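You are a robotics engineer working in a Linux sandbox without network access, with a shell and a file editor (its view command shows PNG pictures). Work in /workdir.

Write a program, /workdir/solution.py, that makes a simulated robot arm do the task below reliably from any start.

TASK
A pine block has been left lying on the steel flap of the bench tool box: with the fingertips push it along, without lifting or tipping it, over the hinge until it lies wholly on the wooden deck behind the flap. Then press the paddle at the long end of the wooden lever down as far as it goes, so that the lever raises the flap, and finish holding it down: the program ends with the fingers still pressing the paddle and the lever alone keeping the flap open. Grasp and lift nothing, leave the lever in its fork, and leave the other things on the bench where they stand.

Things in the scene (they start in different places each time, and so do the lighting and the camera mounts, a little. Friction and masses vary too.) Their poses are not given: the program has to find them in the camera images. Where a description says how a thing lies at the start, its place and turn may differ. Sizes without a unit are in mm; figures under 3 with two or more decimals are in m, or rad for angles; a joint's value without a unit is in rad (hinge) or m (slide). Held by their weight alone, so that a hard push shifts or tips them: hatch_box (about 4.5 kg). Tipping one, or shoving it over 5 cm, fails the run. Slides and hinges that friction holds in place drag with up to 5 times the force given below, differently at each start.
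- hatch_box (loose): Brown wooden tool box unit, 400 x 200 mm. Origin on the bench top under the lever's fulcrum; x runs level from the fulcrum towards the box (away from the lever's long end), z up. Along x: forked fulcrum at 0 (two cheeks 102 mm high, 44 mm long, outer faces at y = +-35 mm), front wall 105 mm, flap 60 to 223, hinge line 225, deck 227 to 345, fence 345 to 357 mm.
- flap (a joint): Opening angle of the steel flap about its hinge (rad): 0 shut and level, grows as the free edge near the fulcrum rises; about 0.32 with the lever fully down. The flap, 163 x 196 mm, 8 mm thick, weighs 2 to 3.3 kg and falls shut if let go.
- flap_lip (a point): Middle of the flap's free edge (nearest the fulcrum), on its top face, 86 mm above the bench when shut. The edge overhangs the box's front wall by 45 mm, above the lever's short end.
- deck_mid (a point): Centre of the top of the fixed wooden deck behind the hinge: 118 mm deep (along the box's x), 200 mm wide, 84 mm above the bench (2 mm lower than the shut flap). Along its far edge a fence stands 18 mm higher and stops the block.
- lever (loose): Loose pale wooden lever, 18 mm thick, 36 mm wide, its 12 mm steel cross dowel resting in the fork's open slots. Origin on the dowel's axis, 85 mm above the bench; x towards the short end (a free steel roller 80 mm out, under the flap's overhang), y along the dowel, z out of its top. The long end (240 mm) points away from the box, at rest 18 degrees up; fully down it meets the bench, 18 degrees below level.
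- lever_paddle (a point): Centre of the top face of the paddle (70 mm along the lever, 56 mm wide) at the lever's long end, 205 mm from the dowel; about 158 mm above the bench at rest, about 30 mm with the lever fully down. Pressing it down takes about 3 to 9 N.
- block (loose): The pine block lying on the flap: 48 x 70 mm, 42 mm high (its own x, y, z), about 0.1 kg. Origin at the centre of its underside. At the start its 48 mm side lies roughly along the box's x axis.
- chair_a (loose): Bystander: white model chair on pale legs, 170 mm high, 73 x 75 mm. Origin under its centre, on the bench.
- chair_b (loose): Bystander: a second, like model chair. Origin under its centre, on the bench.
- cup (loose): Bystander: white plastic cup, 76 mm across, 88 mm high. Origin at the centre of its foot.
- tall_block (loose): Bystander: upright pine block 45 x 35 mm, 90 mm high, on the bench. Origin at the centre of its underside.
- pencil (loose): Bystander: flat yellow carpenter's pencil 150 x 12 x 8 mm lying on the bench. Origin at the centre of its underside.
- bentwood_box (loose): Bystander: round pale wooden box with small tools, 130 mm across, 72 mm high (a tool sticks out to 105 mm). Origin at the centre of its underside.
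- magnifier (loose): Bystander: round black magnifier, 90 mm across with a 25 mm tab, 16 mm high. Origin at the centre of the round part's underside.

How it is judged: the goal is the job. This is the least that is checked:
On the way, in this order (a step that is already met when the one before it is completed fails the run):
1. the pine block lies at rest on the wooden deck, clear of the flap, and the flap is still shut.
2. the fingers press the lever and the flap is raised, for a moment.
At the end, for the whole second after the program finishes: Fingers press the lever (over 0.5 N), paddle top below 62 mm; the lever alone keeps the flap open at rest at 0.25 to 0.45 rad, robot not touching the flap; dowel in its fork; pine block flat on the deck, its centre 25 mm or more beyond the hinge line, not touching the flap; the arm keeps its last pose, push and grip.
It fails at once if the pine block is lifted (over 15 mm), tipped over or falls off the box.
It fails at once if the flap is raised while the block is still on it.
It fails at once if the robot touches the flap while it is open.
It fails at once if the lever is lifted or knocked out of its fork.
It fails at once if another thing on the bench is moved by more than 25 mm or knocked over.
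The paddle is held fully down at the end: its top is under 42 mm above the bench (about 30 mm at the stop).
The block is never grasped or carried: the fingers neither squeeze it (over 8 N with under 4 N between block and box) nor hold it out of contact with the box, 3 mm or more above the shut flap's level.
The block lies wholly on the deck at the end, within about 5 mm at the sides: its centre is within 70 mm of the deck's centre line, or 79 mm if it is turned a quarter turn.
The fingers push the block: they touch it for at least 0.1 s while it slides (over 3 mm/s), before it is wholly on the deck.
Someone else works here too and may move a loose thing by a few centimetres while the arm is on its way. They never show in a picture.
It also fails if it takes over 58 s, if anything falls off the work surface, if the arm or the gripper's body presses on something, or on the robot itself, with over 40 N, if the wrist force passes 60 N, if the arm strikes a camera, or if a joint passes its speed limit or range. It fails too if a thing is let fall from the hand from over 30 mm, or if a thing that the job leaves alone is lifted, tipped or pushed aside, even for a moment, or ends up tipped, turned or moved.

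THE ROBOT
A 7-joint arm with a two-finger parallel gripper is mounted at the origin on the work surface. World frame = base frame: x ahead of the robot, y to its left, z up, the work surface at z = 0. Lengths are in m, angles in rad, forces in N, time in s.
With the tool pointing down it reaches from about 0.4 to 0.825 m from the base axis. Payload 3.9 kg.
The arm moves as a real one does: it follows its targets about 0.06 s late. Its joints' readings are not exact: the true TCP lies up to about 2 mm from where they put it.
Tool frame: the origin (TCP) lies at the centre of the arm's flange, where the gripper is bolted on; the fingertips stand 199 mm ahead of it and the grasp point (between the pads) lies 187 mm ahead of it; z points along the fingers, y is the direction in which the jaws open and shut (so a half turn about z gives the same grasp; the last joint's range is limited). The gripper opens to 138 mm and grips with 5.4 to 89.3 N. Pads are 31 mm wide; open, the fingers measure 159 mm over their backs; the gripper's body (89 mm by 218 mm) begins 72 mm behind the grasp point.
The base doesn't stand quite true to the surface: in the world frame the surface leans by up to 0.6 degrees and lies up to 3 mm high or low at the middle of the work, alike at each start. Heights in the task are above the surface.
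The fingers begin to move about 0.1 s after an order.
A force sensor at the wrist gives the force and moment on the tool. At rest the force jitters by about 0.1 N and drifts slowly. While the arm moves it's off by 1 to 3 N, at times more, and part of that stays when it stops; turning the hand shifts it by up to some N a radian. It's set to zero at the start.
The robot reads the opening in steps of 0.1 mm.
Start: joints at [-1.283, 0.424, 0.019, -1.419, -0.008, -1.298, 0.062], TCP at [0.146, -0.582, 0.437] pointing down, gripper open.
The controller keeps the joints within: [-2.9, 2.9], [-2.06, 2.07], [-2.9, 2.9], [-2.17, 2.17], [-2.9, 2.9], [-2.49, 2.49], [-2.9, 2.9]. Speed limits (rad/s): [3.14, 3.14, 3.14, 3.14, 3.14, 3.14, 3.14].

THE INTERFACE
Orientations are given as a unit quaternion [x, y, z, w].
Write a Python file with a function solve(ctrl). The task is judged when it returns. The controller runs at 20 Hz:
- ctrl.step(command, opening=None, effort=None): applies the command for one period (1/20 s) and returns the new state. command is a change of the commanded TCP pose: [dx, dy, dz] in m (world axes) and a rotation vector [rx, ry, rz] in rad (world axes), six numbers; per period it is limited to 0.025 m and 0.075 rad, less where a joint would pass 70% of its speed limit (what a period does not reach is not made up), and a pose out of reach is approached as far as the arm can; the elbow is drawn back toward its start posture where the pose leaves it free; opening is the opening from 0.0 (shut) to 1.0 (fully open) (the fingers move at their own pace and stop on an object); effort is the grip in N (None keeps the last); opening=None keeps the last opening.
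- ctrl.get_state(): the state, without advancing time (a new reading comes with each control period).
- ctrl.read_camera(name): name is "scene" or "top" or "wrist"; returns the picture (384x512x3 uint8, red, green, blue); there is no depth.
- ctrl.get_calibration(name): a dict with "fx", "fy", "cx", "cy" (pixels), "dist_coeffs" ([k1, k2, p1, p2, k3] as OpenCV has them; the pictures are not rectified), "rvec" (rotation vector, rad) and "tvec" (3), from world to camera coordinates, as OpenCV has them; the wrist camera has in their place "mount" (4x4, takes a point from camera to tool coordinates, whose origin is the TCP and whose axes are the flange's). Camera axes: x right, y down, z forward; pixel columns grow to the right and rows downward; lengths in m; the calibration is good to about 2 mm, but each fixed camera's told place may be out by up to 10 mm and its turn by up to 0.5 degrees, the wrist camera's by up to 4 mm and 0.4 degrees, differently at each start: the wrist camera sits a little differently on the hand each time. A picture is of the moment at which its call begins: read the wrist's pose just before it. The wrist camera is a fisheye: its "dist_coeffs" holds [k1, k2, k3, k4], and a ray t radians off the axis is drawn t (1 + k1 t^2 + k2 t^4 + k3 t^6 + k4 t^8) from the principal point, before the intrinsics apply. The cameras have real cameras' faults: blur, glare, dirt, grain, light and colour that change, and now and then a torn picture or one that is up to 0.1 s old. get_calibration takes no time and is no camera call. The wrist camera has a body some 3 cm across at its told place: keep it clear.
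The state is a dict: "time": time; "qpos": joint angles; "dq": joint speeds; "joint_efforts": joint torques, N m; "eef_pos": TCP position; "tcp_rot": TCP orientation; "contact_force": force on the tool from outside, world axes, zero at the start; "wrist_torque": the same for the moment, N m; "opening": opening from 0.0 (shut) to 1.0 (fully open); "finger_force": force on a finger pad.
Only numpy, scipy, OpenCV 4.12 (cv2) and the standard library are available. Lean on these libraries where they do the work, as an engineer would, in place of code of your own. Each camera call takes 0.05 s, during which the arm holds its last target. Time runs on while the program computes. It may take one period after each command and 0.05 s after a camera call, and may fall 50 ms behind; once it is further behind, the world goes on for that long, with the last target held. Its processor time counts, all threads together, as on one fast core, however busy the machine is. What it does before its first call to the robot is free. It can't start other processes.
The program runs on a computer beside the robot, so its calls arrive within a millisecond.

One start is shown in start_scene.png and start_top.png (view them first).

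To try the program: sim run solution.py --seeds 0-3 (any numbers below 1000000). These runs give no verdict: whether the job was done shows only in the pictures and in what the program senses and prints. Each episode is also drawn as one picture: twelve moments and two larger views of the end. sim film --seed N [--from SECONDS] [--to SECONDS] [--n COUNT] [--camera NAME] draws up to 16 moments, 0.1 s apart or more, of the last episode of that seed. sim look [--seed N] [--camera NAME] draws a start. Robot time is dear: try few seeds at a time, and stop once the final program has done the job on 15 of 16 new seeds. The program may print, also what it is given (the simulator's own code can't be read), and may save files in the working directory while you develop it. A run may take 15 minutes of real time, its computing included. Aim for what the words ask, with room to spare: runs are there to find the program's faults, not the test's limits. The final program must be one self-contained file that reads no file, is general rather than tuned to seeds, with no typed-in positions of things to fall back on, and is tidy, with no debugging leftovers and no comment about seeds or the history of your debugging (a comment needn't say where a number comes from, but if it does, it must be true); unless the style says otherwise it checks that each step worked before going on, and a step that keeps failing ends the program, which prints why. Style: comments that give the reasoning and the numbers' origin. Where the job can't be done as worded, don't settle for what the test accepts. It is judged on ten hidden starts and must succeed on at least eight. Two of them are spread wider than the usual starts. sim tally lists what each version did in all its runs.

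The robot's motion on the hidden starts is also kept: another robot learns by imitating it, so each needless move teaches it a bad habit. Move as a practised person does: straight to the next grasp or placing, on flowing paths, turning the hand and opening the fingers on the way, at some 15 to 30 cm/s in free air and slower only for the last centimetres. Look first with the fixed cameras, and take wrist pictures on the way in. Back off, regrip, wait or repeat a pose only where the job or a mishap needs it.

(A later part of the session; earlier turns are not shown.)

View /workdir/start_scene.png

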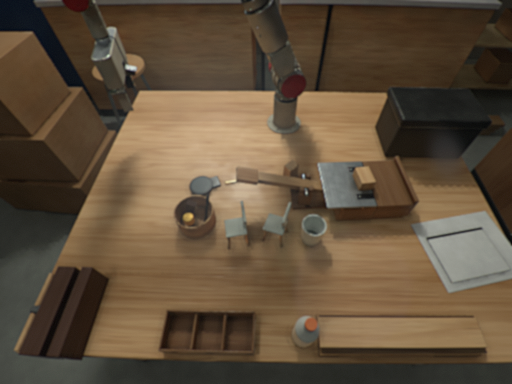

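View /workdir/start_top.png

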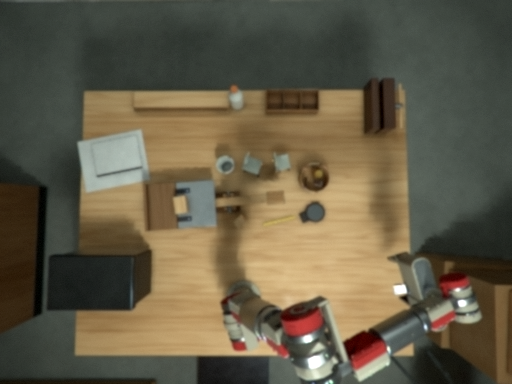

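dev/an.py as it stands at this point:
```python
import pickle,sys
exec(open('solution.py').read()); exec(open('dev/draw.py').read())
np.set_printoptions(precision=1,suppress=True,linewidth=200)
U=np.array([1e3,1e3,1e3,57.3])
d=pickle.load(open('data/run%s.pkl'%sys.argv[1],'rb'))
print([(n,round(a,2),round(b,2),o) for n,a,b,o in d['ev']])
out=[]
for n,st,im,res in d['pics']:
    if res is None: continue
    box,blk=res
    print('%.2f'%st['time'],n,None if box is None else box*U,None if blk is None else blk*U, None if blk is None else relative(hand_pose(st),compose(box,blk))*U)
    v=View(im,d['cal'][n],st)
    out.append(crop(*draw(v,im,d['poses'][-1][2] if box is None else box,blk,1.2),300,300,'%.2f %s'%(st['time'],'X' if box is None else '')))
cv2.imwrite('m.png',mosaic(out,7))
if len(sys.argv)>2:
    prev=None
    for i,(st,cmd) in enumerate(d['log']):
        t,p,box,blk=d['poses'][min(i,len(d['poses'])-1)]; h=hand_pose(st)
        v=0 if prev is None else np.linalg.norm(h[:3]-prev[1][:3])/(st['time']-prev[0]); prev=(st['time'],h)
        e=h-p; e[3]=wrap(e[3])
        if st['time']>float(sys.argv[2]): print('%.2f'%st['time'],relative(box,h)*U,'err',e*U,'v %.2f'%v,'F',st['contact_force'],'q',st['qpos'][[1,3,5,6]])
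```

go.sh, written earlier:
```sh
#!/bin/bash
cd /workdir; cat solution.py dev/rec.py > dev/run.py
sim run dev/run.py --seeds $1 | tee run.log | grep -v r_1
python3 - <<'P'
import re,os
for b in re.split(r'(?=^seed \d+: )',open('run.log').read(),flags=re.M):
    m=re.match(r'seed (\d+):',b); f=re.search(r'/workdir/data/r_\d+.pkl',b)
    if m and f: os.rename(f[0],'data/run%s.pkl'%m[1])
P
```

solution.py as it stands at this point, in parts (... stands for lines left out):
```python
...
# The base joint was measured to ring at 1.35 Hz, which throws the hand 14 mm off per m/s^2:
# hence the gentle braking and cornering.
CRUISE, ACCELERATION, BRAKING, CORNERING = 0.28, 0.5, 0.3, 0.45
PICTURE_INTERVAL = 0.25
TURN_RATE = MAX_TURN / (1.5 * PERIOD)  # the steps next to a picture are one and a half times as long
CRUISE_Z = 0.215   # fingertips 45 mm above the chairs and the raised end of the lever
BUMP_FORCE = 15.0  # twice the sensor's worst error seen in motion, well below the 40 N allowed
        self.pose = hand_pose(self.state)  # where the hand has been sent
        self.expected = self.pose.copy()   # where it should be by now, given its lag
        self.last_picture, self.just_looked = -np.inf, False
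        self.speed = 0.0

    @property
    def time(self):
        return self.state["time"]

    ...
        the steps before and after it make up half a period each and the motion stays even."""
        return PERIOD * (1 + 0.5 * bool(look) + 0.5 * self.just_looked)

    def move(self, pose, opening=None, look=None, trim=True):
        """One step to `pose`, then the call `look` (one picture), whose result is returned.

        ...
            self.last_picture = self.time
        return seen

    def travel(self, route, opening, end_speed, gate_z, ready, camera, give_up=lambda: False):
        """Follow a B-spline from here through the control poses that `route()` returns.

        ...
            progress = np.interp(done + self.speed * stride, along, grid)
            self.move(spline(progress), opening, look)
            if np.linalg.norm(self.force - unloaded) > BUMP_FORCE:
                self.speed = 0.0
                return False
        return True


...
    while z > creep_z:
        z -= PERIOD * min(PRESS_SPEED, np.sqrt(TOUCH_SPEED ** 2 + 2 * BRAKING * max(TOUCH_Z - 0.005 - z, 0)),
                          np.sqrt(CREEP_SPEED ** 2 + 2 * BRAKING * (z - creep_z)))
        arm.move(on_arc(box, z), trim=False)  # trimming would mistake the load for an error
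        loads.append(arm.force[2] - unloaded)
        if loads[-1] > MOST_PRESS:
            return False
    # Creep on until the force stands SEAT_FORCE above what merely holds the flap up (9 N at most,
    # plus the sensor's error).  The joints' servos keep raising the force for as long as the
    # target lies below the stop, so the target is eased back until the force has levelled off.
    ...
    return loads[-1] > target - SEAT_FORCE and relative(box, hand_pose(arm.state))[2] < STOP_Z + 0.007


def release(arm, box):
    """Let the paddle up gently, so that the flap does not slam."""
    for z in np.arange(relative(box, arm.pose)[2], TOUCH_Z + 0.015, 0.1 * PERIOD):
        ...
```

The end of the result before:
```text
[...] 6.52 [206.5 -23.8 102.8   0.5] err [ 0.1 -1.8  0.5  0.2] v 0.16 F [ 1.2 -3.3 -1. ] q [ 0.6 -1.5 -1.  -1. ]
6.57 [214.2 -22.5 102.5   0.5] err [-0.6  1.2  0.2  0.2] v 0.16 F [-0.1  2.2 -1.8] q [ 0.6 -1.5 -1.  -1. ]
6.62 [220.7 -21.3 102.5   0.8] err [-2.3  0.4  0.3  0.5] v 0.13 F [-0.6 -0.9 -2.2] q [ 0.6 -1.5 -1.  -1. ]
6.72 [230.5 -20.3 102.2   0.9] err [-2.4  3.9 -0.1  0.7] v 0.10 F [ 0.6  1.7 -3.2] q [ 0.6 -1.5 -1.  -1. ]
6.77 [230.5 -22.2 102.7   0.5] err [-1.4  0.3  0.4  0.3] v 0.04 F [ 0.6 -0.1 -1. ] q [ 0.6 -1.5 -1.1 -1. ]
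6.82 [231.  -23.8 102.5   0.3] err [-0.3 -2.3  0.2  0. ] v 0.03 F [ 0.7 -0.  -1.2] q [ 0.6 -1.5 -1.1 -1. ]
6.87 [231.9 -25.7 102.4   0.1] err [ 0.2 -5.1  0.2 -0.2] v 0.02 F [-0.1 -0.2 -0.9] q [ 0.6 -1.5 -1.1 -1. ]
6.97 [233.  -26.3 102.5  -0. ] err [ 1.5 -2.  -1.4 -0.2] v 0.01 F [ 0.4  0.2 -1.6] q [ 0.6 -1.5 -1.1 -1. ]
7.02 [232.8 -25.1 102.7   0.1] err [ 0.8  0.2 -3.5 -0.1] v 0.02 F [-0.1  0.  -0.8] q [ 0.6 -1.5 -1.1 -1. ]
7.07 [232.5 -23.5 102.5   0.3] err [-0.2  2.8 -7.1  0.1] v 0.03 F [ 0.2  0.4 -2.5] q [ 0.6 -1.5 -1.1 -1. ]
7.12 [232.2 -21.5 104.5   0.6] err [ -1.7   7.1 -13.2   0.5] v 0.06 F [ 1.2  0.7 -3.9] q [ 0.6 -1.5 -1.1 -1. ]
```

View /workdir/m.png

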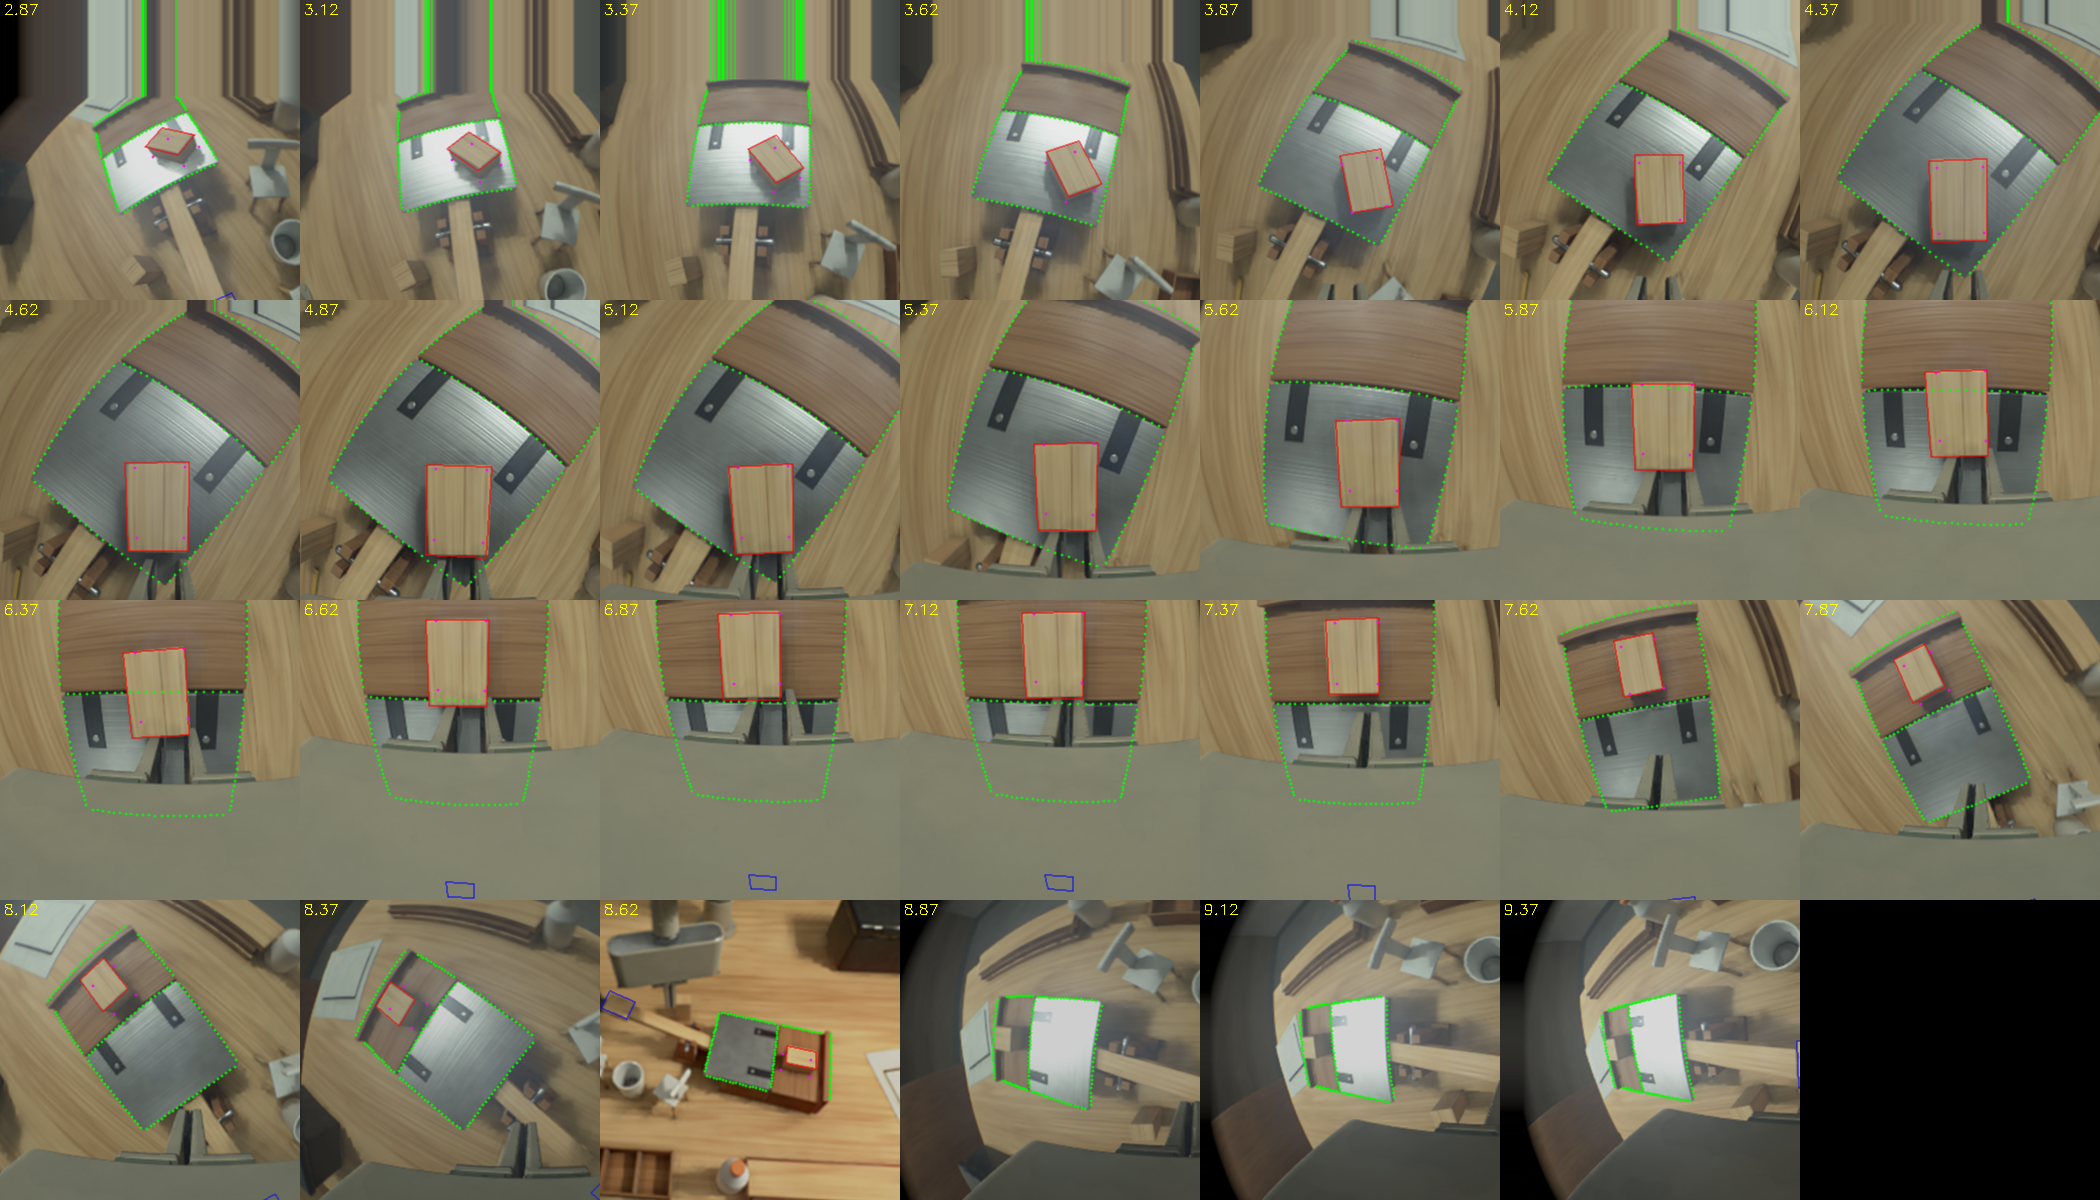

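```bash
cd /workdir; cat > dev/damp.py <<'E'
import numpy as np
def sim(kd,w=8.5,z=.2,dl=.048,al=1.,stiff=0):
    dt=.002; U=[0.]*200; y=v=0; u=0; c=0; ref=0; yp=0; vr=0; vprev=0; t=0; k=0; jl=False; out=[]; ev=0
    def run(u0,u1):
        nonlocal y,v,t
        for i in range(25):
            U.append(u0+(u1-u0)*(i+1)/25); n=int(dl/dt); ud=U[-1-n]; vd=(ud-U[-2-n])/dt
            v+=dt*(w*w*(ud-y)+2*z*w*(vd-v)); y+=dt*v; t+=dt; out.append(v-vr)
    while t<3:
        look=k%4==3; k+=1; st=.05*(1+.5*look+.5*jl); vr=min(.1,vr+.5*st) if t<1.5 else max(0,vr-.5*st)
        cn=-kd*ev; un=u+vr*st+cn-c; c=cn; t0=t; run(u,un); u=un
        if look: run(u,u)
        ym=(1-stiff)*y+stiff*U[-25]
        ev+=al*((ym-yp)/(t-t0)-vprev-ev); yp=ym; vprev=vr; jl=look
    o=np.array(out); return np.sqrt(np.mean(o[250:750]**2))*1e3, np.sqrt(np.mean(o[1000:]**2))*1e3
for w,z,s in ((8.5,.2,0),(8.5,.05,0),(11,.2,0),(7,.1,0),(8.5,.1,.3)):
    print(w,z,s,[ '%.0f/%.0f'%sim(kd,w,z,stiff=s) for kd in (0,.03,.05,.07,.1,.13)])
E
python3 dev/damp.py
python3 - <<'E'
s=open('dev/p2.py').read()
def sub(a,b,new):
    global s
    i=s.index(a); j=s.index(b,i) if b else len(s); s=s[:i]+new+s[j:]
def rep(a,b):
    global s
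    assert a in s,a; s=s.replace(a,b)
sub("    def move(self","    def travel",'''    def move(self, pose, opening=None, look=None, in_contact=False):
        """One step to `pose`, then the call `look` (one picture), whose result is returned."""
        change = pose - self.pose
        change /= max(1, np.linalg.norm(change[:3]) / MAX_STEP, abs(change[3]) / MAX_TURN)
        step = np.array([*change[:3], 0, 0, change[3]])
        before, stride = self.state, self.stride(look)
        if not in_contact:  # where the corrections would mistake the load for an error
            step += self._trim()
            # Damp the base joint's ringing: hold the target back while the hand swings too fast.
            damping = -DAMPING * self.swing_error
            step[:2] += (damping - self.damping) * self._swing_direction()
            self.damping = damping
        self.ctrl.step(step, opening=opening)
        self.pose = self.pose + change
        seen = look() if look else None

        self.state = self.ctrl.get_state()
        elapsed = self.time - before["time"]
        self.expected += (self.pose - self.expected) * (1 - (ARM_LAG / (ARM_LAG + PERIOD)) ** (elapsed / PERIOD))
        velocity = (np.asarray(self.state["eef_pos"]) - before["eef_pos"])[:2] / elapsed
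        self.swing_error = (velocity - self.sent_velocity) @ self._swing_direction()
        self.sent_velocity = change[:2] / stride
        self.just_looked = bool(look)
        if look:
            self.last_picture = self.time
        return seen

    def _swing_direction(self):
        return heading(np.arctan2(self.pose[1], self.pose[0]) + np.pi / 2)

    def _trim(self):
        """The controller takes only changes and drops what it does not reach, so a small share of
        the difference between the expected and the measured pose is added to each step: smaller
        still in the level, where more would feed the ringing."""
        offset = self.expected[:3] + [0, 0, TIP_REACH] - self.state["eef_pos"]
        down = Rotation.from_euler("xz", [np.pi, self.expected[3]])
        tilt = (down * Rotation.from_quat(self.state["tcp_rot"]).inv()).as_rotvec()
        return np.concatenate([[0.03, 0.03, 0.06] * offset, 0.06 * tilt])

''')
rep("        self.speed = 0.0\n\n    @property","        self.speed = 0.0\n        self.sent_velocity, self.swing_error, self.damping = np.zeros(2), 0.0, 0.0\n\n    @property")
rep("PICTURE_INTERVAL = 0.25\n","DAMPING = 0.06  # s; adds 0.06 * 2 pi 1.35 / 2 = 0.25 to that ringing's damping ratio\nPICTURE_INTERVAL = 0.25\n")
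rep("trim=False)  # trimming would mistake the load for an error","in_contact=True)")
sub("    # Creep on until the force","def release",'''    # Creep on until the force has stood for two periods SEAT_FORCE above what merely holds the
    # flap up (9 N at most, plus the sensor's error).
    seated = min(np.median(loads), 12.0) + SEAT_FORCE
    while min(loads[-2], loads[-1]) < seated:
        z -= CREEP_SPEED * PERIOD * (loads[-1] < seated)
        if z < ARC[0, 2]:
            return False
        arm.move(on_arc(box, z), in_contact=True)
        loads.append(arm.force[2] - unloaded)
    # The joints' friction still bears part of the push and hands it over within a second, which
    # was measured to end near 28 N.  Raising the target 3 mm takes that off; the fingers stay put.
    for rise in (0.001, 0.002, 0.003):
        arm.move(on_arc(box, z + rise), in_contact=True)
    pressing = arm.force[2] - unloaded > seated - SEAT_FORCE
    return pressing and relative(box, hand_pose(arm.state))[2] < STOP_Z + 0.007


''')
open('dev/p2.py','w').write(s)
E
cat dev/p1.py dev/p2.py > solution.py; dev/go.sh 2; python3 dev/sm.py 2; python3 dev/an.py 2 3.3 | grep err | cut -c1-110
```

```text
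8.5 0.2 0 ['18/14', '11/8', '8/4', '7/3', '8/7', '11/10']
8.5 0.05 0 ['42/19', '32/30', '26/28', '22/28', '30/18', '67/74']
11 0.2 0 ['13/10', '11/7', '12/9', '14/10', '22/33', '63/346']
7 0.1 0 ['39/46', '28/25', '23/19', '18/15', '13/9', '9/7']
8.5 0.1 0.3 ['31/20', '24/20', '20/18', '17/17', '15/16', '16/16']
seed 2: ran (13.52 s, 0.17 s of it while the program computed)
  peaks (forces smoothed over 0.04 s; joint_speed as a share of its limit): {'wrist_N': 19.57, 'joint_speed': 0.4}
  printed:
    done: the block is on the deck and the paddle is held down at its stop
seed 2 drawn, picture: /workdir/pics/film_37_2.png
1 run
== 2 [('appro', 4.6, True), ('shove', 6.9, True), ('go_to', 9.5, True), ('press', 11.2, True)]
  box [555. -70.   0.  78.] [553. -76.   3.  77.] [549. -81.   3.  77.]  block [123. -39.  85. -51.] [125. -40.  85. -51.] [289. -14.  85. -90.]
  miss box [] miss block [8.9, 9.1, 9.4] scene [array([288., -13.,  85., -90.])]
  push offs 66/2/0 55/-0/-2 47/2/1 48/6/-3 47/8/3 48/6/-1 47/10/1 47/11/-1 48/11/3 47/8/-0
  end hand [-195.    1.   30.  -90.] world z 33.1 Fz end [16. 20. 18. 18. 18.] Fmax 19.9 push z 0.0983 q4 -1.72 q7 -1.78 tilt 0.9 err 23
3.32 [-108.   -27.2  226.2    0.3] err [-9.  -9.1  3.6 -2.6] v 0.21 F [ 0.3 -0.4 -2.2] q [ 0.4 -1.5 -1.3 -1.5]
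3.37 [-98.7 -29.  224.    2.8] err [-12.5 -13.8   3.8  -3.7] v 0.20 F [-0.9 -1.  -0.4] q [ 0.4 -1.5 -1.3 -1.5]
3.47 [-78.5 -33.6 218.7   7. ] err [-11.8  -9.2   1.6  -3.3] v 0.21 F [-1.4  0.6 -2.3] q [ 0.4 -1.5 -1.3 -1.5]
3.52 [-69.1 -36.2 217.8   9.8] err [-13.   -9.9   3.2  -2.9] v 0.20 F [-1.6  0.8  1.6] q [ 0.4 -1.5 -1.3 -1.6]
3.57 [-58.5 -40.9 214.3  12.4] err [-12.3 -10.3   2.6  -2.9] v 0.24 F [-0.2  0.7 -1.5] q [ 0.4 -1.5 -1.3 -1.6]
3.62 [-47.7 -45.2 211.3  15.1] err [-15.8 -16.3   5.   -4.2] v 0.23 F [-1.4 -1.2 -0.7] q [ 0.4 -1.5 -1.3 -1.6]
3.72 [-25.4 -53.7 204.1  19.5] err [-13.6 -12.1   5.   -3.8] v 0.25 F [-0.6 -0.1 -1.7] q [ 0.4 -1.5 -1.2 -1.6]
3.77 [-14.9 -58.9 201.1  22.5] err [-13.4 -12.6   7.6  -3.2] v 0.24 F [-1.2  0.5  1.2] q [ 0.4 -1.5 -1.2 -1.7]
3.82 [ -2.1 -67.8 193.5  25. ] err [ -8.3 -10.8   6.1  -2.7] v 0.35 F [ 5.6  0.9 -2.8] q [ 0.5 -1.5 -1.2 -1.7]
3.87 [  8.4 -70.2 184.4  27.4] err [-12.  -12.7   9.7  -3. ] v 0.25 F [-0.9  0.3  0.2] q [ 0.5 -1.5 -1.2 -1.7]
3.97 [ 30.5 -75.5 171.5  31. ] err [-8.6 -2.3  7.2 -1.7] v 0.26 F [-0.8  4.4 -3.5] q [ 0.5 -1.5 -1.2 -1.7]
4.02 [ 36.2 -79.2 167.6  32.6] err [-7.4 -3.6 10.7 -1.5] v 0.16 F [0.1 1.2 1.3] q [ 0.5 -1.5 -1.2 -1.7]
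4.07 [ 43.  -86.3 158.3  34.1] err [-1.7 -4.   9.  -1.3] v 0.27 F [ 6.9  0.4 -4.4] q [ 0.5 -1.5 -1.2 -1.8]
4.12 [ 47.6 -87.2 150.6  35.2] err [-2.6 -6.4 12.4 -1.6] v 0.18 F [-1.   0.2 -2.2] q [ 0.5 -1.5 -1.2 -1.8]
4.22 [ 58.2 -92.5 139.7  36.5] err [ 4.1 -2.9 11.5 -1.1] v 0.16 F [-0.6  1.5 -0. ] q [ 0.6 -1.5 -1.2 -1.8]
4.27 [ 61.3 -92.7 134.9  37.2] err [ 5.  -3.3 12.8 -0.9] v 0.11 F [ 0.6 -0.5  3. ] q [ 0.6 -1.5 -1.1 -1.8]
4.32 [ 65.2 -91.1 125.8  37.8] err [ 4.6 -2.2  9.  -0.6] v 0.20 F [ 0.6  0.9 -2.4] q [ 0.6 -1.5 -1.1 -1.8]
4.37 [ 67.1 -88.5 119.1  38.4] err [ 2.9 -3.   8.7 -0.4] v 0.16 F [-1.4  0.6 -1.8] q [ 0.6 -1.5 -1.1 -1.8]
4.47 [ 72.6 -83.2 110.6  39. ] err [ 0.3  0.2  4.9 -0. ] v 0.11 F [-1.9  3.1 -1.9] q [ 0.6 -1.5 -1.1 -1.8]
4.52 [ 73.  -84.6 108.5  38.9] err [ 2.7 -1.9  4.9 -0.1] v 0.05 F [-0.6 -0.4  0.3] q [ 0.6 -1.5 -1.1 -1.8]
4.57 [ 74.  -84.4 105.3  38.7] err [ 3.6 -2.6  3.1 -0.3] v 0.07 F [ 1.9  0.2 -2.6] q [ 0.6 -1.5 -1.1 -1.8]
4.62 [ 74.1 -82.4 103.4  38.5] err [ 2.6 -4.5  1.4 -0.5] v 0.06 F [-0.3 -0.5 -1.3] q [ 0.6 -1.5 -1.1 -1.8]
4.72 [ 75.8 -77.3 101.2  38.5] err [-0.7 -4.5 -0.8 -0.6] v 0.06 F [-0.4  0.  -1.7] q [ 0.6 -1.5 -1.1 -1.8]
4.77 [ 77.4 -76.9 100.5  38.4] err [ 0.1 -4.6 -1.5 -0.6] v 0.04 F [ 0.1  0.  -1. ] q [ 0.6 -1.5 -1.1 -1.8]
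4.82 [ 79.  -76.   99.3  38.4] err [ 0.5 -4.6 -2.7 -0.6] v 0.04 F [ 0.2  0.2 -1.6] q [ 0.6 -1.5 -1.1 -1.8]
4.87 [ 80.8 -74.9  98.3  38.5] err [ 1.  -5.4 -3.5 -0.6] v 0.04 F [-0.1 -0.1 -2.1] q [ 0.6 -1.5 -1.1 -1.8]
4.97 [ 84.1 -71.5  99.7  38.6] err [ 0.2 -3.8 -2.   0. ] v 0.05 F [-1.  -0.  -0.9] q [ 0.6 -1.6 -1.1 -1.8]
5.02 [ 86.1 -70.7 100.1  38.1] err [ 1.8 -3.1 -1.6  0.9] v 0.04 F [-0.5  0.2 -2.1] q [ 0.6 -1.6 -1.1 -1.8]
5.07 [ 87.5 -69.9 100.9  36.8] err [ 3.8 -2.6 -0.8  1.6] v 0.04 F [-0.1 -0.6 -1.5] q [ 0.6 -1.6 -1.1 -1.8]
5.12 [ 88.4 -67.9 101.5  34.4] err [ 7.  -3.7 -0.2  3.3] v 0.04 F [ 1.8 -0.3 -1.7] q [ 0.6 -1.6 -1.  -1.7]
5.22 [ 90.1 -58.9 102.   30.2] err [ 3.3 -2.8  0.3  3.3] v 0.09 F [-0.3  1.1 -2.4] q [ 0.6 -1.6 -1.  -1.7]
5.27 [ 92.  -57.9 101.7  26.6] err [ 5.8 -2.7  0.   2.5] v 0.04 F [ 1.9  0.  -1.1] q [ 0.5 -1.6 -1.  -1.6]
5.32 [ 92.3 -53.  102.2  23.6] err [ 4.1 -3.7  0.5  2.2] v 0.10 F [-0.2 -0.1 -2.1] q [ 0.5 -1.6 -1.  -1.5]
5.37 [ 93.3 -48.6 102.1  20.9] err [ 3.9 -6.5  0.4  3.4] v 0.10 F [-0.6  0.4 -1.7] q [ 0.5 -1.6 -1.  -1.5]
5.47 [100.2 -41.5 102.3  17. ] err [ 2.7 -4.   0.6  3.6] v 0.10 F [ 0.  -1.2  0.1] q [ 0.5 -1.6 -1.  -1.4]
5.52 [104.7 -40.5 102.   13.9] err [ 4.9 -4.1  0.4  3. ] v 0.09 F [-0.4 -0.2 -0.9] q [ 0.5 -1.6 -1.  -1.4]
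5.57 [107.4 -36.2 102.3  11.2] err [ 3.  -5.6  0.6  2.5] v 0.10 F [-1.1  0.7 -1.2] q [ 0.5 -1.6 -1.  -1.3]
5.62 [111.2 -31.9 102.3   8.8] err [ 0.6 -9.5  0.6  2.6] v 0.11 F [-2.4  0.  -0.1] q [ 0.5 -1.6 -1.  -1.3]
5.72 [124.1 -27.  102.2   6.2] err [-0.5 -3.4  0.5  1.7] v 0.14 F [ 0.1 -0.6 -0.2] q [ 0.5 -1.6 -1.  -1.2]
5.77 [132.1 -25.2 101.9   5.3] err [-0.4 -0.3  0.2  1.6] v 0.16 F [ 0.1 -0.5 -0.8] q [ 0.5 -1.6 -1.  -1.2]
5.82 [139.2 -23.2 101.9   4.4] err [-1.   2.1  0.2  1.4] v 0.15 F [-0.1  0.8 -1.9] q [ 0.5 -1.6 -1.  -1.2]
5.87 [145.4 -22.1 102.5   3.7] err [-2.4  0.9  0.2  1.6] v 0.13 F [-0.4 -1.1 -1.3] q [ 0.5 -1.6 -1.  -1.2]
5.97 [154.7 -18.3 103.4   3.1] err [-4.9  3.2  1.1  1.5] v 0.10 F [-1.4  2.5 -2. ] q [ 0.5 -1.6 -1.  -1.1]
6.02 [155.1 -19.4 104.4   2.4] err [-4.6 -1.5  2.1  1. ] v 0.03 F [-0.7 -0.5 -1.4] q [ 0.5 -1.6 -1.  -1.1]
6.07 [156.9 -20.9 104.9   1.6] err [-3.6 -5.   2.6  0.4] v 0.05 F [-0.9  1.  -0.8] q [ 0.5 -1.6 -1.  -1.1]
6.12 [158.2 -22.6 105.1   0.9] err [ -3.5 -11.5   2.7  -0. ] v 0.03 F [ 0.5 -3.8 -2.6] q [ 0.5 -1.6 -1.  -1.1]
6.22 [172.4 -21.5 104.7   1.1] err [-2.7 -4.8  2.3  0.4] v 0.14 F [-0.3  0.1 -2. ] q [ 0.5 -1.6 -1.  -1.1]
6.27 [180.5 -20.7 104.6   1.3] err [-2.6 -1.6  2.2  0.6] v 0.16 F [-1.1  2.2 -1.5] q [ 0.5 -1.6 -1.  -1.1]
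6.32 [187.1 -22.1 103.9   1.3] err [-0.8 -0.4  1.5  0.8] v 0.13 F [-0.   0.1 -1.4] q [ 0.5 -1.6 -1.  -1.1]
6.37 [193.4 -23.9 103.6   1.3] err [-0.7 -2.   1.3  1. ] v 0.12 F [-0.8  2.4 -1.4] q [ 0.6 -1.6 -1.  -1.1]
6.47 [201.3 -23.7 103.    1. ] err [-0.7 -1.6  0.7  0.7] v 0.08 F [-0.8  1.7 -1.5] q [ 0.6 -1.6 -1.  -1. ]
6.52 [202.1 -22.8 103.1   0.5] err [-2.5 -5.6  0.8  0.2] v 0.02 F [-1.8 -0.7  0.3] q [ 0.6 -1.5 -1.  -1. ]
6.57 [204.3 -23.8 102.6  -0. ] err [-2.1 -8.5  0.3 -0.2] v 0.05 F [-0.7 -0.5 -1.3] q [ 0.6 -1.5 -1.  -1. ]
6.62 [206.9 -25.4 102.6  -0.3] err [ -1.4 -13.8   0.3  -0.6] v 0.06 F [ 0.1 -2.3 -2.4] q [ 0.6 -1.5 -1.  -1. ]
6.72 [216.7 -26.7 102.4  -0.3] err [  0.8 -10.9   0.1  -0.6] v 0.10 F [ 0.5  0.6 -3. ] q [ 0.6 -1.5 -1.  -1. ]
6.77 [222.  -26.  102.7  -0.1] err [ 0.6 -8.9  0.4 -0.4] v 0.11 F [ 0.8 -0.4 -1.2] q [ 0.6 -1.5 -1.1 -1. ]
6.82 [228.1 -24.6 102.6   0.3] err [-0.1 -5.3  0.3  0. ] v 0.13 F [ 1.2 -0.4 -0.3] q [ 0.6 -1.5 -1.1 -1. ]
6.87 [233.6 -24.7 102.3   0.4] err [-0.4 -3.4  0.1  0.1] v 0.10 F [ 0.3 -0.4 -1. ] q [ 0.6 -1.5 -1.1 -1. ]
6.97 [242.1 -23.3 102.2   0.9] err [ 0.7  7.4 -1.7  0.6] v 0.09 F [-1.8  4.6 -1.5] q [ 0.6 -1.5 -1.1 -1. ]
7.02 [240.7 -24.5 102.4   0.8] err [ 2.   7.9 -3.7  0.6] v 0.04 F [ 1.4  2.5 -0.6] q [ 0.6 -1.5 -1.1 -1. ]
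7.07 [235.  -23.9 102.4   0.6] err [ 0.7  5.  -7.2  0.4] v 0.12 F [-0.4 -0.3 -2.5] q [ 0.6 -1.5 -1.1 -1. ]
7.12 [230.2 -23.3 104.4   0.3] err [ -0.3   5.  -13.3   0.2] v 0.11 F [ 0.6  0.3 -3.8] q [ 0.6 -1.5 -1.1 -1. ]
7.22 [221.9 -24.  116.9  -0.2] err [ -0.2   1.8 -11.9   0. ] v 0.15 F [ 0.1 -0.4 -1.7] q [ 0.6 -1.5 -1.1 -1. ]
7.27 [219.5 -25.2 123.9  -0.5] err [  1.4   2.8 -13.5   0.2] v 0.15 F [ 0.   0.2 -2.5] q [ 0.6 -1.5 -1.1 -1. ]
7.32 [214.9 -24.9 135.2  -0.9] err [  1.3   2.6 -11.9   0.5] v 0.24 F [-1.7 -0.4 -0.8] q [ 0.5 -1.5 -1.1 -1. ]
7.37 [211.2 -25.1 146.1  -1.5] err [  2.9   6.9 -16.9   1.8] v 0.24 F [-0.8  0.6 -2.7] q [ 0.5 -1.5 -1.1 -1. ]
7.47 [201.8 -25.  167.5  -3.5] err [ 3.5  7.1 -8.6  2.3] v 0.23 F [ 0.6 -1.4  0.9] q [ 0.5 -1.5 -1.2 -1. ]
7.52 [198.1 -23.9 173.4  -5.2] err [  3.8  10.7 -10.3   2.6] v 0.14 F [ 0.8  3.9 -3.7] q [ 0.5 -1.5 -1.2 -1. ]
7.57 [188.1 -22.1 182.8  -7.2] err [ 2.2  9.1 -7.6  2.7] v 0.28 F [-0.1  1.3  1.1] q [ 0.5 -1.5 -1.2 -1. ]
7.62 [176.6 -22.2 190.7 -10. ] err [ 3.8 11.1 -8.5  3.7] v 0.28 F [ 0.3 -0.7  0.2] q [ 0.5 -1.5 -1.2 -0.9]
7.72 [156.5 -24.3 202.2 -14.8] err [ 5.9  6.  -3.8  3. ] v 0.23 F [ 0.2 -2.4 -1.1] q [ 0.5 -1.5 -1.2 -0.9]
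7.77 [150.1 -24.9 206.1 -17.9] err [ 8.2  9.9 -3.3  2.7] v 0.15 F [-2.2  5.4 -3.5] q [ 0.5 -1.5 -1.2 -0.9]
7.82 [141.4 -25.2 212.6 -20.5] err [ 9.6 11.7  0.6  2.8] v 0.22 F [-1.2  0.4  1.7] q [ 0.4 -1.5 -1.2 -0.8]
7.87 [132.8 -23.8 215.8 -22.9] err [11.8 18.5  1.3  4.6] v 0.20 F [-0.5  5.5 -0.1] q [ 0.4 -1.5 -1.2 -0.8]
7.97 [100.2 -23.  218.7 -28.5] err [8.5 3.2 2.1 3. ] v 0.33 F [-0.3 -0.9 -0.9] q [ 0.4 -1.5 -1.2 -0.8]
8.02 [ 87.2 -22.9 219.4 -32.3] err [8.5 1.6 1.8 2. ] v 0.26 F [-0.1 -1.9  0.6] q [ 0.4 -1.5 -1.2 -0.7]
8.07 [ 77.3 -18.2 220.9 -35.2] err [5.  4.1 2.5 1.9] v 0.22 F [-3.6 -1.4  2.4] q [ 0.4 -1.5 -1.2 -0.7]
8.12 [ 71.4 -17.1 220.9 -37.3] err [ 7.6 15.5  1.7  3.9] v 0.12 F [0.6 7.3 0.8] q [ 0.4 -1.5 -1.2 -0.7]
8.22 [ 49.6 -15.1 221.4 -41.1] err [ 5.7 11.7  1.8  4.2] v 0.22 F [-1.1  1.8 -0.6] q [ 0.4 -1.5 -1.2 -0.7]
8.27 [ 37.6 -15.  220.8 -44.5] err [ 6.2 11.6  1.   3.6] v 0.24 F [-0.3  0.1 -2.7] q [ 0.4 -1.5 -1.2 -0.6]
8.32 [ 25.6 -14.4 221.1 -47.5] err [ 6.3 11.7  1.2  3.3] v 0.24 F [-0.2  0.2 -1. ] q [ 0.4 -1.5 -1.2 -0.6]
8.37 [ 14.9 -13.2 220.6 -50.4] err [ 8.  18.3  1.3  4.4] v 0.23 F [-0.1  0.3 -0.9] q [ 0.4 -1.5 -1.2 -0.6]
8.47 [-12.9 -11.1 220.6 -55.4] err [4.8 9.8 1.2 3.6] v 0.28 F [ 1.3 -1.7 -0.5] q [ 0.4 -1.5 -1.2 -0.5]
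8.52 [-24.9 -10.3 220.1 -58.5] err [ 4.8 10.6  0.6  3.3] v 0.24 F [ 0.1  1.1 -1.3] q [ 0.4 -1.5 -1.2 -0.5]
8.57 [-37.1  -9.3 220.2 -61.3] err [ 4.7 11.4  0.7  3.2] v 0.24 F [ 0.5  0.3 -2.1] q [ 0.4 -1.5 -1.2 -0.5]
8.62 [-49.2  -8.6 220.4 -64. ] err [ 6.8 18.8  1.1  4.7] v 0.24 F [-0.   0.1 -3.2] q [ 0.4 -1.5 -1.2 -0.5]
8.72 [-76.9  -7.1 221.6 -69.6] err [ 4.6 11.5  2.8  3.2] v 0.28 F [ 1.3  1.4 -2.2] q [ 0.4 -1.5 -1.2 -0.4]
8.77 [-90.5  -6.5 221.8 -72.5] err [ 4.6 10.9  3.7  2.9] v 0.27 F [ 0.4  1.  -1.8] q [ 0.4 -1.5 -1.2 -0.4]
8.82 [-103.9   -5.4  221.7  -75.2] err [3.8 9.7 4.4 2.6] v 0.27 F [ 0.3 -1.  -0.7] q [ 0.4 -1.5 -1.2 -0.4]
8.87 [-115.7   -3.3  220.2  -77.8] err [ 4.  13.8  4.8  3.2] v 0.26 F [-0.2  0.2 -0.4] q [ 0.4 -1.5 -1.2 -0.4]
8.97 [-140.1   -0.2  216.7  -81.9] err [-0.5  5.2  4.2  1.9] v 0.25 F [-2.  -3.5 -2.2] q [ 0.4 -1.5 -1.2 -0.3]
9.02 [-145.     1.3  214.7  -83.4] err [-0.6  9.3  4.8  2. ] v 0.11 F [1.1 3.5 1.6] q [ 0.4 -1.5 -1.2 -0.3]
9.07 [-151.3    2.5  209.7  -84.7] err [-1.1 11.1  3.   2. ] v 0.16 F [-1.4  1.4 -3. ] q [ 0.4 -1.5 -1.2 -0.3]
9.12 [-158.7    1.8  207.3  -85.9] err [ 1.8 12.9  6.5  2.4] v 0.16 F [1.3 3.4 0.6] q [ 0.4 -1.5 -1.2 -0.3]
9.22 [-179.7   -0.2  201.   -88.4] err [ 0.7 -1.2  7.3  0.8] v 0.22 F [-0.  -3.2 -1.9] q [ 0.4 -1.5 -1.2 -0.3]
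9.27 [-186.8    1.2  198.   -89.3] err [-1.6 -4.4  9.7  0.4] v 0.16 F [-1.1 -2.5  2. ] q [ 0.4 -1.5 -1.2 -0.3]
9.32 [-187.7    1.8  190.3  -89.7] err [-1.9 -2.7  8.1  0.2] v 0.16 F [-1.7 -3.1 -1.3] q [ 0.4 -1.5 -1.2 -0.3]
9.37 [-182.4    1.6  181.8  -89.8] err [0.7 3.7 7.8 0.3] v 0.20 F [ 2.5  4.7 -1.5] q [ 0.5 -1.5 -1.2 -0.3]
9.47 [-181.4    1.1  170.2  -89. ] err [1.3 5.2 3.  1.1] v 0.12 F [ 0.9  1.6 -1.7] q [ 0.5 -1.6 -1.1 -0.3]
9.52 [-185.5    1.5  167.1  -89.2] err [-0.2  1.5  2.8  0.9] v 0.10 F [-1.1 -2.4  0.2] q [ 0.5 -1.6 -1.1 -0.3]
9.57 [-188.6    2.1  162.1  -89.7] err [-2.3 -0.9  1.3  0.3] v 0.12 F [ 1.1 -0.  -3.3] q [ 0.5 -1.6 -1.1 -0.3]
9.62 [-190.5    2.3  159.   -89.9] err [-3.  -2.7  1.7  0.2] v 0.07 F [-1.8 -2.7 -0.2] q [ 0.5 -1.6 -1.1 -0.3]
9.67 [-190.1    1.8  156.8  -89.9] err [-2.2 -1.6  3.   0.1] v 0.05 F [-0.4 -0.9  6. ] q [ 0.5 -1.6 -1.1 -0.3]
9.72 [-191.1    1.7  153.8  -89.8] err [-2.1 -1.4  3.5  0.2] v 0.06 F [-1.2 -2.5  6.5] q [ 0.5 -1.6 -1.1 -0.3]
9.77 [-192.6    1.8  149.9  -89.9] err [-2.2 -1.6  3.3  0.1] v 0.08 F [-0.7 -1.7  4.1] q [ 0.5 -1.6 -1.1 -0.3]
9.82 [-193.9    1.7  146.   -89.8] err [-2.1 -1.5  3.8  0.2] v 0.08 F [-1.8 -3.1  5. ] q [ 0.5 -1.6 -1.1 -0.3]
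9.87 [-195.2    1.6  141.8  -89.8] err [-2.  -1.4  4.7  0.2] v 0.09 F [-1.9 -2.4  5.7] q [ 0.5 -1.6 -1.1 -0.3]
9.92 [-196.7    1.6  136.6  -89.8] err [-2.  -1.5  5.3  0.2] v 0.11 F [-2.1 -3.5  5.5] q [ 0.5 -1.6 -1.1 -0.3]
9.97 [-198.2    1.6  130.8  -89.8] err [-2.  -1.5  6.   0.2] v 0.12 F [-1.9 -3.6  6.3] q [ 0.5 -1.6 -1.  -0.3]
10.02 [-199.7    1.6  124.3  -89.8] err [-2.  -1.8  6.5  0.2] v 0.13 F [-2.3 -2.6  6.2] q [ 0.5 -1.6 -1.  -0.3
10.07 [-201.1    1.6  117.3  -89.8] err [-2.1 -2.1  6.4  0.2] v 0.14 F [-2.  -3.6  5.8] q [ 0.5 -1.6 -1.  -0.3
10.12 [-202.3    1.5  110.1  -89.8] err [-2.2 -2.5  6.2  0.2] v 0.15 F [-2.  -4.   4.1] q [ 0.5 -1.6 -1.  -0.3
10.17 [-203.2    1.5  102.9  -89.8] err [-2.2 -2.9  6.1  0.2] v 0.14 F [-1.9 -3.9  4.7] q [ 0.5 -1.6 -1.  -0.3
10.22 [-204.     1.5   95.7  -89.8] err [-2.3 -3.3  5.9  0.2] v 0.14 F [-2.1 -4.   4.4] q [ 0.5 -1.6 -1.  -0.3
10.27 [-204.3    1.5   88.6  -89.7] err [-2.4 -3.7  5.8  0.3] v 0.14 F [-1.8 -4.2  4.7] q [ 0.5 -1.7 -1.  -0.3
10.32 [-204.3    1.1   81.5  -89.6] err [-2.1 -3.9  5.7  0.4] v 0.14 F [-1.8 -4.1  3.8] q [ 0.6 -1.7 -0.9 -0.3
10.37 [-204.     0.5   74.3  -89.5] err [-1.4 -4.2  5.4  0.5] v 0.15 F [-2.2 -4.4  4. ] q [ 0.6 -1.7 -0.9 -0.3
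10.42 [-203.4    0.    67.1  -89.3] err [-1.  -4.4  5.3  0.7] v 0.14 F [-2.  -4.7  3.7] q [ 0.6 -1.7 -0.9 -0.3
10.47 [-202.7    0.    60.2  -89.3] err [-1.1 -4.5  4.7  0.7] v 0.14 F [-1.5 -4.6  2.7] q [ 0.6 -1.7 -0.9 -0.3
10.52 [-201.8    0.3   53.6  -89.4] err [-1.3 -4.4  3.7  0.6] v 0.13 F [-0.6 -4.6  1.9] q [ 0.6 -1.7 -0.9 -0.3
10.57 [-200.8    0.5   47.9  -89.4] err [-1.5 -4.3  2.7  0.6] v 0.12 F [-1.1 -5.   1.3] q [ 0.6 -1.7 -0.9 -0.3
10.62 [-199.8    0.6   43.   -89.4] err [-1.6 -4.1  1.7  0.6] v 0.10 F [-0.8 -4.9  1. ] q [ 0.6 -1.7 -0.9 -0.3
10.67 [-198.9    0.7   39.   -89.4] err [-1.7 -3.9  0.8  0.6] v 0.08 F [-0.9 -4.9  0.7] q [ 0.6 -1.7 -0.8 -0.3
10.72 [-197.9    0.8   35.8  -89.5] err [-1.7 -3.5 -0.2  0.5] v 0.07 F [-0.9 -4.4  1.1] q [ 0.6 -1.7 -0.8 -0.3
10.77 [-196.9    0.9   33.5  -89.5] err [-1.5 -2.8 -1.3  0.5] v 0.05 F [-1.  -4.6  0.7] q [ 0.6 -1.7 -0.8 -0.3
10.82 [-196.     0.9   32.   -89.6] err [-1.4 -2.2 -1.8  0.5] v 0.03 F [-1.2 -4.9  1.1] q [ 0.6 -1.7 -0.8 -0.3
10.87 [-195.4    0.9   31.1  -89.6] err [-1.3 -1.9 -1.7  0.4] v 0.02 F [-1.4 -4.9  1.3] q [ 0.6 -1.7 -0.8 -0.3
10.92 [-195.     0.8   30.3  -89.6] err [-1.3 -1.7 -1.5  0.4] v 0.02 F [-1.4 -4.8  1.6] q [ 0.6 -1.7 -0.8 -0.3
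10.97 [-195.     0.8   30.1  -89.5] err [-1.3 -2.  -0.8  0.5] v 0.00 F [-1.9 -3.3  6.8] q [ 0.6 -1.7 -0.8 -0.3
11.02 [-195.     0.8   29.9  -89.5] err [-1.4 -2.2  0.1  0.5] v 0.00 F [-1.7 -3.2 11.2] q [ 0.6 -1.7 -0.8 -0.3
11.07 [-195.     0.9   29.9  -89.5] err [-1.4 -2.2  0.   0.5] v 0.00 F [-1.6 -2.8 13. ] q [ 0.6 -1.7 -0.8 -0.3
11.12 [-195.     0.9   29.8  -89.5] err [-1.4 -2.  -1.   0.5] v 0.00 F [-1.5 -2.6 14.3] q [ 0.6 -1.7 -0.8 -0.3
11.17 [-195.     0.9   29.8  -89.5] err [-1.3 -1.7 -2.   0.5] v 0.00 F [-1.2 -2.2 15.2] q [ 0.6 -1.7 -0.8 -0.3
11.22 [-195.     0.9   29.8  -89.5] err [-1.3 -1.4 -3.   0.5] v 0.00 F [-0.7 -1.9 16. ] q [ 0.6 -1.7 -0.8 -0.3
11.47 [-195.     0.9   29.8  -89.5] err [-1.3 -1.4 -3.1  0.5] v 0.00 F [-0.8 -2.1 17.3] q [ 0.6 -1.7 -0.8 -0.3
11.52 [-195.     0.9   29.7  -89.5] err [-1.3 -1.5 -3.1  0.5] v 0.00 F [-0.8 -1.9 18.2] q [ 0.6 -1.7 -0.8 -0.3
11.57 [-195.     0.9   29.7  -89.5] err [-1.3 -1.5 -3.1  0.5] v 0.00 F [-0.9 -1.9 19. ] q [ 0.6 -1.7 -0.8 -0.3
11.62 [-195.     0.9   29.7  -89.5] err [-1.3 -1.5 -3.1  0.5] v 0.00 F [-0.7 -1.7 19.9] q [ 0.6 -1.7 -0.8 -0.3
11.67 [-195.     0.9   29.7  -89.5] err [-1.3 -1.5 -3.1  0.5] v 0.00 F [-0.9 -1.8 18.8] q [ 0.6 -1.7 -0.8 -0.3
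11.72 [-195.     0.9   29.7  -89.5] err [-1.3 -1.5 -3.1  0.5] v 0.00 F [-0.8 -1.9 18.7] q [ 0.6 -1.7 -0.8 -0.3
11.77 [-195.     0.9   29.7  -89.5] err [-1.3 -1.5 -3.1  0.5] v 0.00 F [-0.9 -1.9 18.2] q [ 0.6 -1.7 -0.8 -0.3
11.82 [-195.     0.9   29.7  -89.5] err [-1.3 -1.5 -3.1  0.5] v 0.00 F [-0.9 -2.  17.9] q [ 0.6 -1.7 -0.8 -0.3
11.87 [-195.     0.9   29.7  -89.5] err [-1.3 -1.5 -3.1  0.5] v 0.00 F [-0.8 -2.  17.5] q [ 0.6 -1.7 -0.8 -0.3
11.92 [-195.     0.9   29.7  -89.5] err [-1.3 -1.5 -3.1  0.5] v 0.00 F [-1.  -2.  17.2] q [ 0.6 -1.7 -0.8 -0.3
11.97 [-195.     0.9   29.8  -89.5] err [-1.3 -1.5 -3.1  0.5] v 0.00 F [-1.  -2.  16.9] q [ 0.6 -1.7 -0.8 -0.3
12.02 [-195.     0.9   29.7  -89.5] err [-1.3 -1.5 -3.1  0.5] v 0.00 F [-0.7 -2.1 17.5] q [ 0.6 -1.7 -0.8 -0.3
12.07 [-195.     0.9   29.7  -89.5] err [-1.3 -1.5 -3.1  0.5] v 0.00 F [-0.6 -2.2 17.8] q [ 0.6 -1.7 -0.8 -0.3
12.12 [-195.     0.9   29.7  -89.5] err [-1.3 -1.5 -3.1  0.5] v 0.00 F [-0.6 -2.1 17.7] q [ 0.6 -1.7 -0.8 -0.3
12.17 [-195.     0.9   29.7  -89.5] err [-1.3 -1.5 -3.1  0.5] v 0.00 F [-0.7 -2.  17.7] q [ 0.6 -1.7 -0.8 -0.3
12.22 [-195.     0.9   29.7  -89.5] err [-1.3 -1.5 -3.1  0.5] v 0.00 F [-0.6 -2.1 17.8] q [ 0.6 -1.7 -0.8 -0.3
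```

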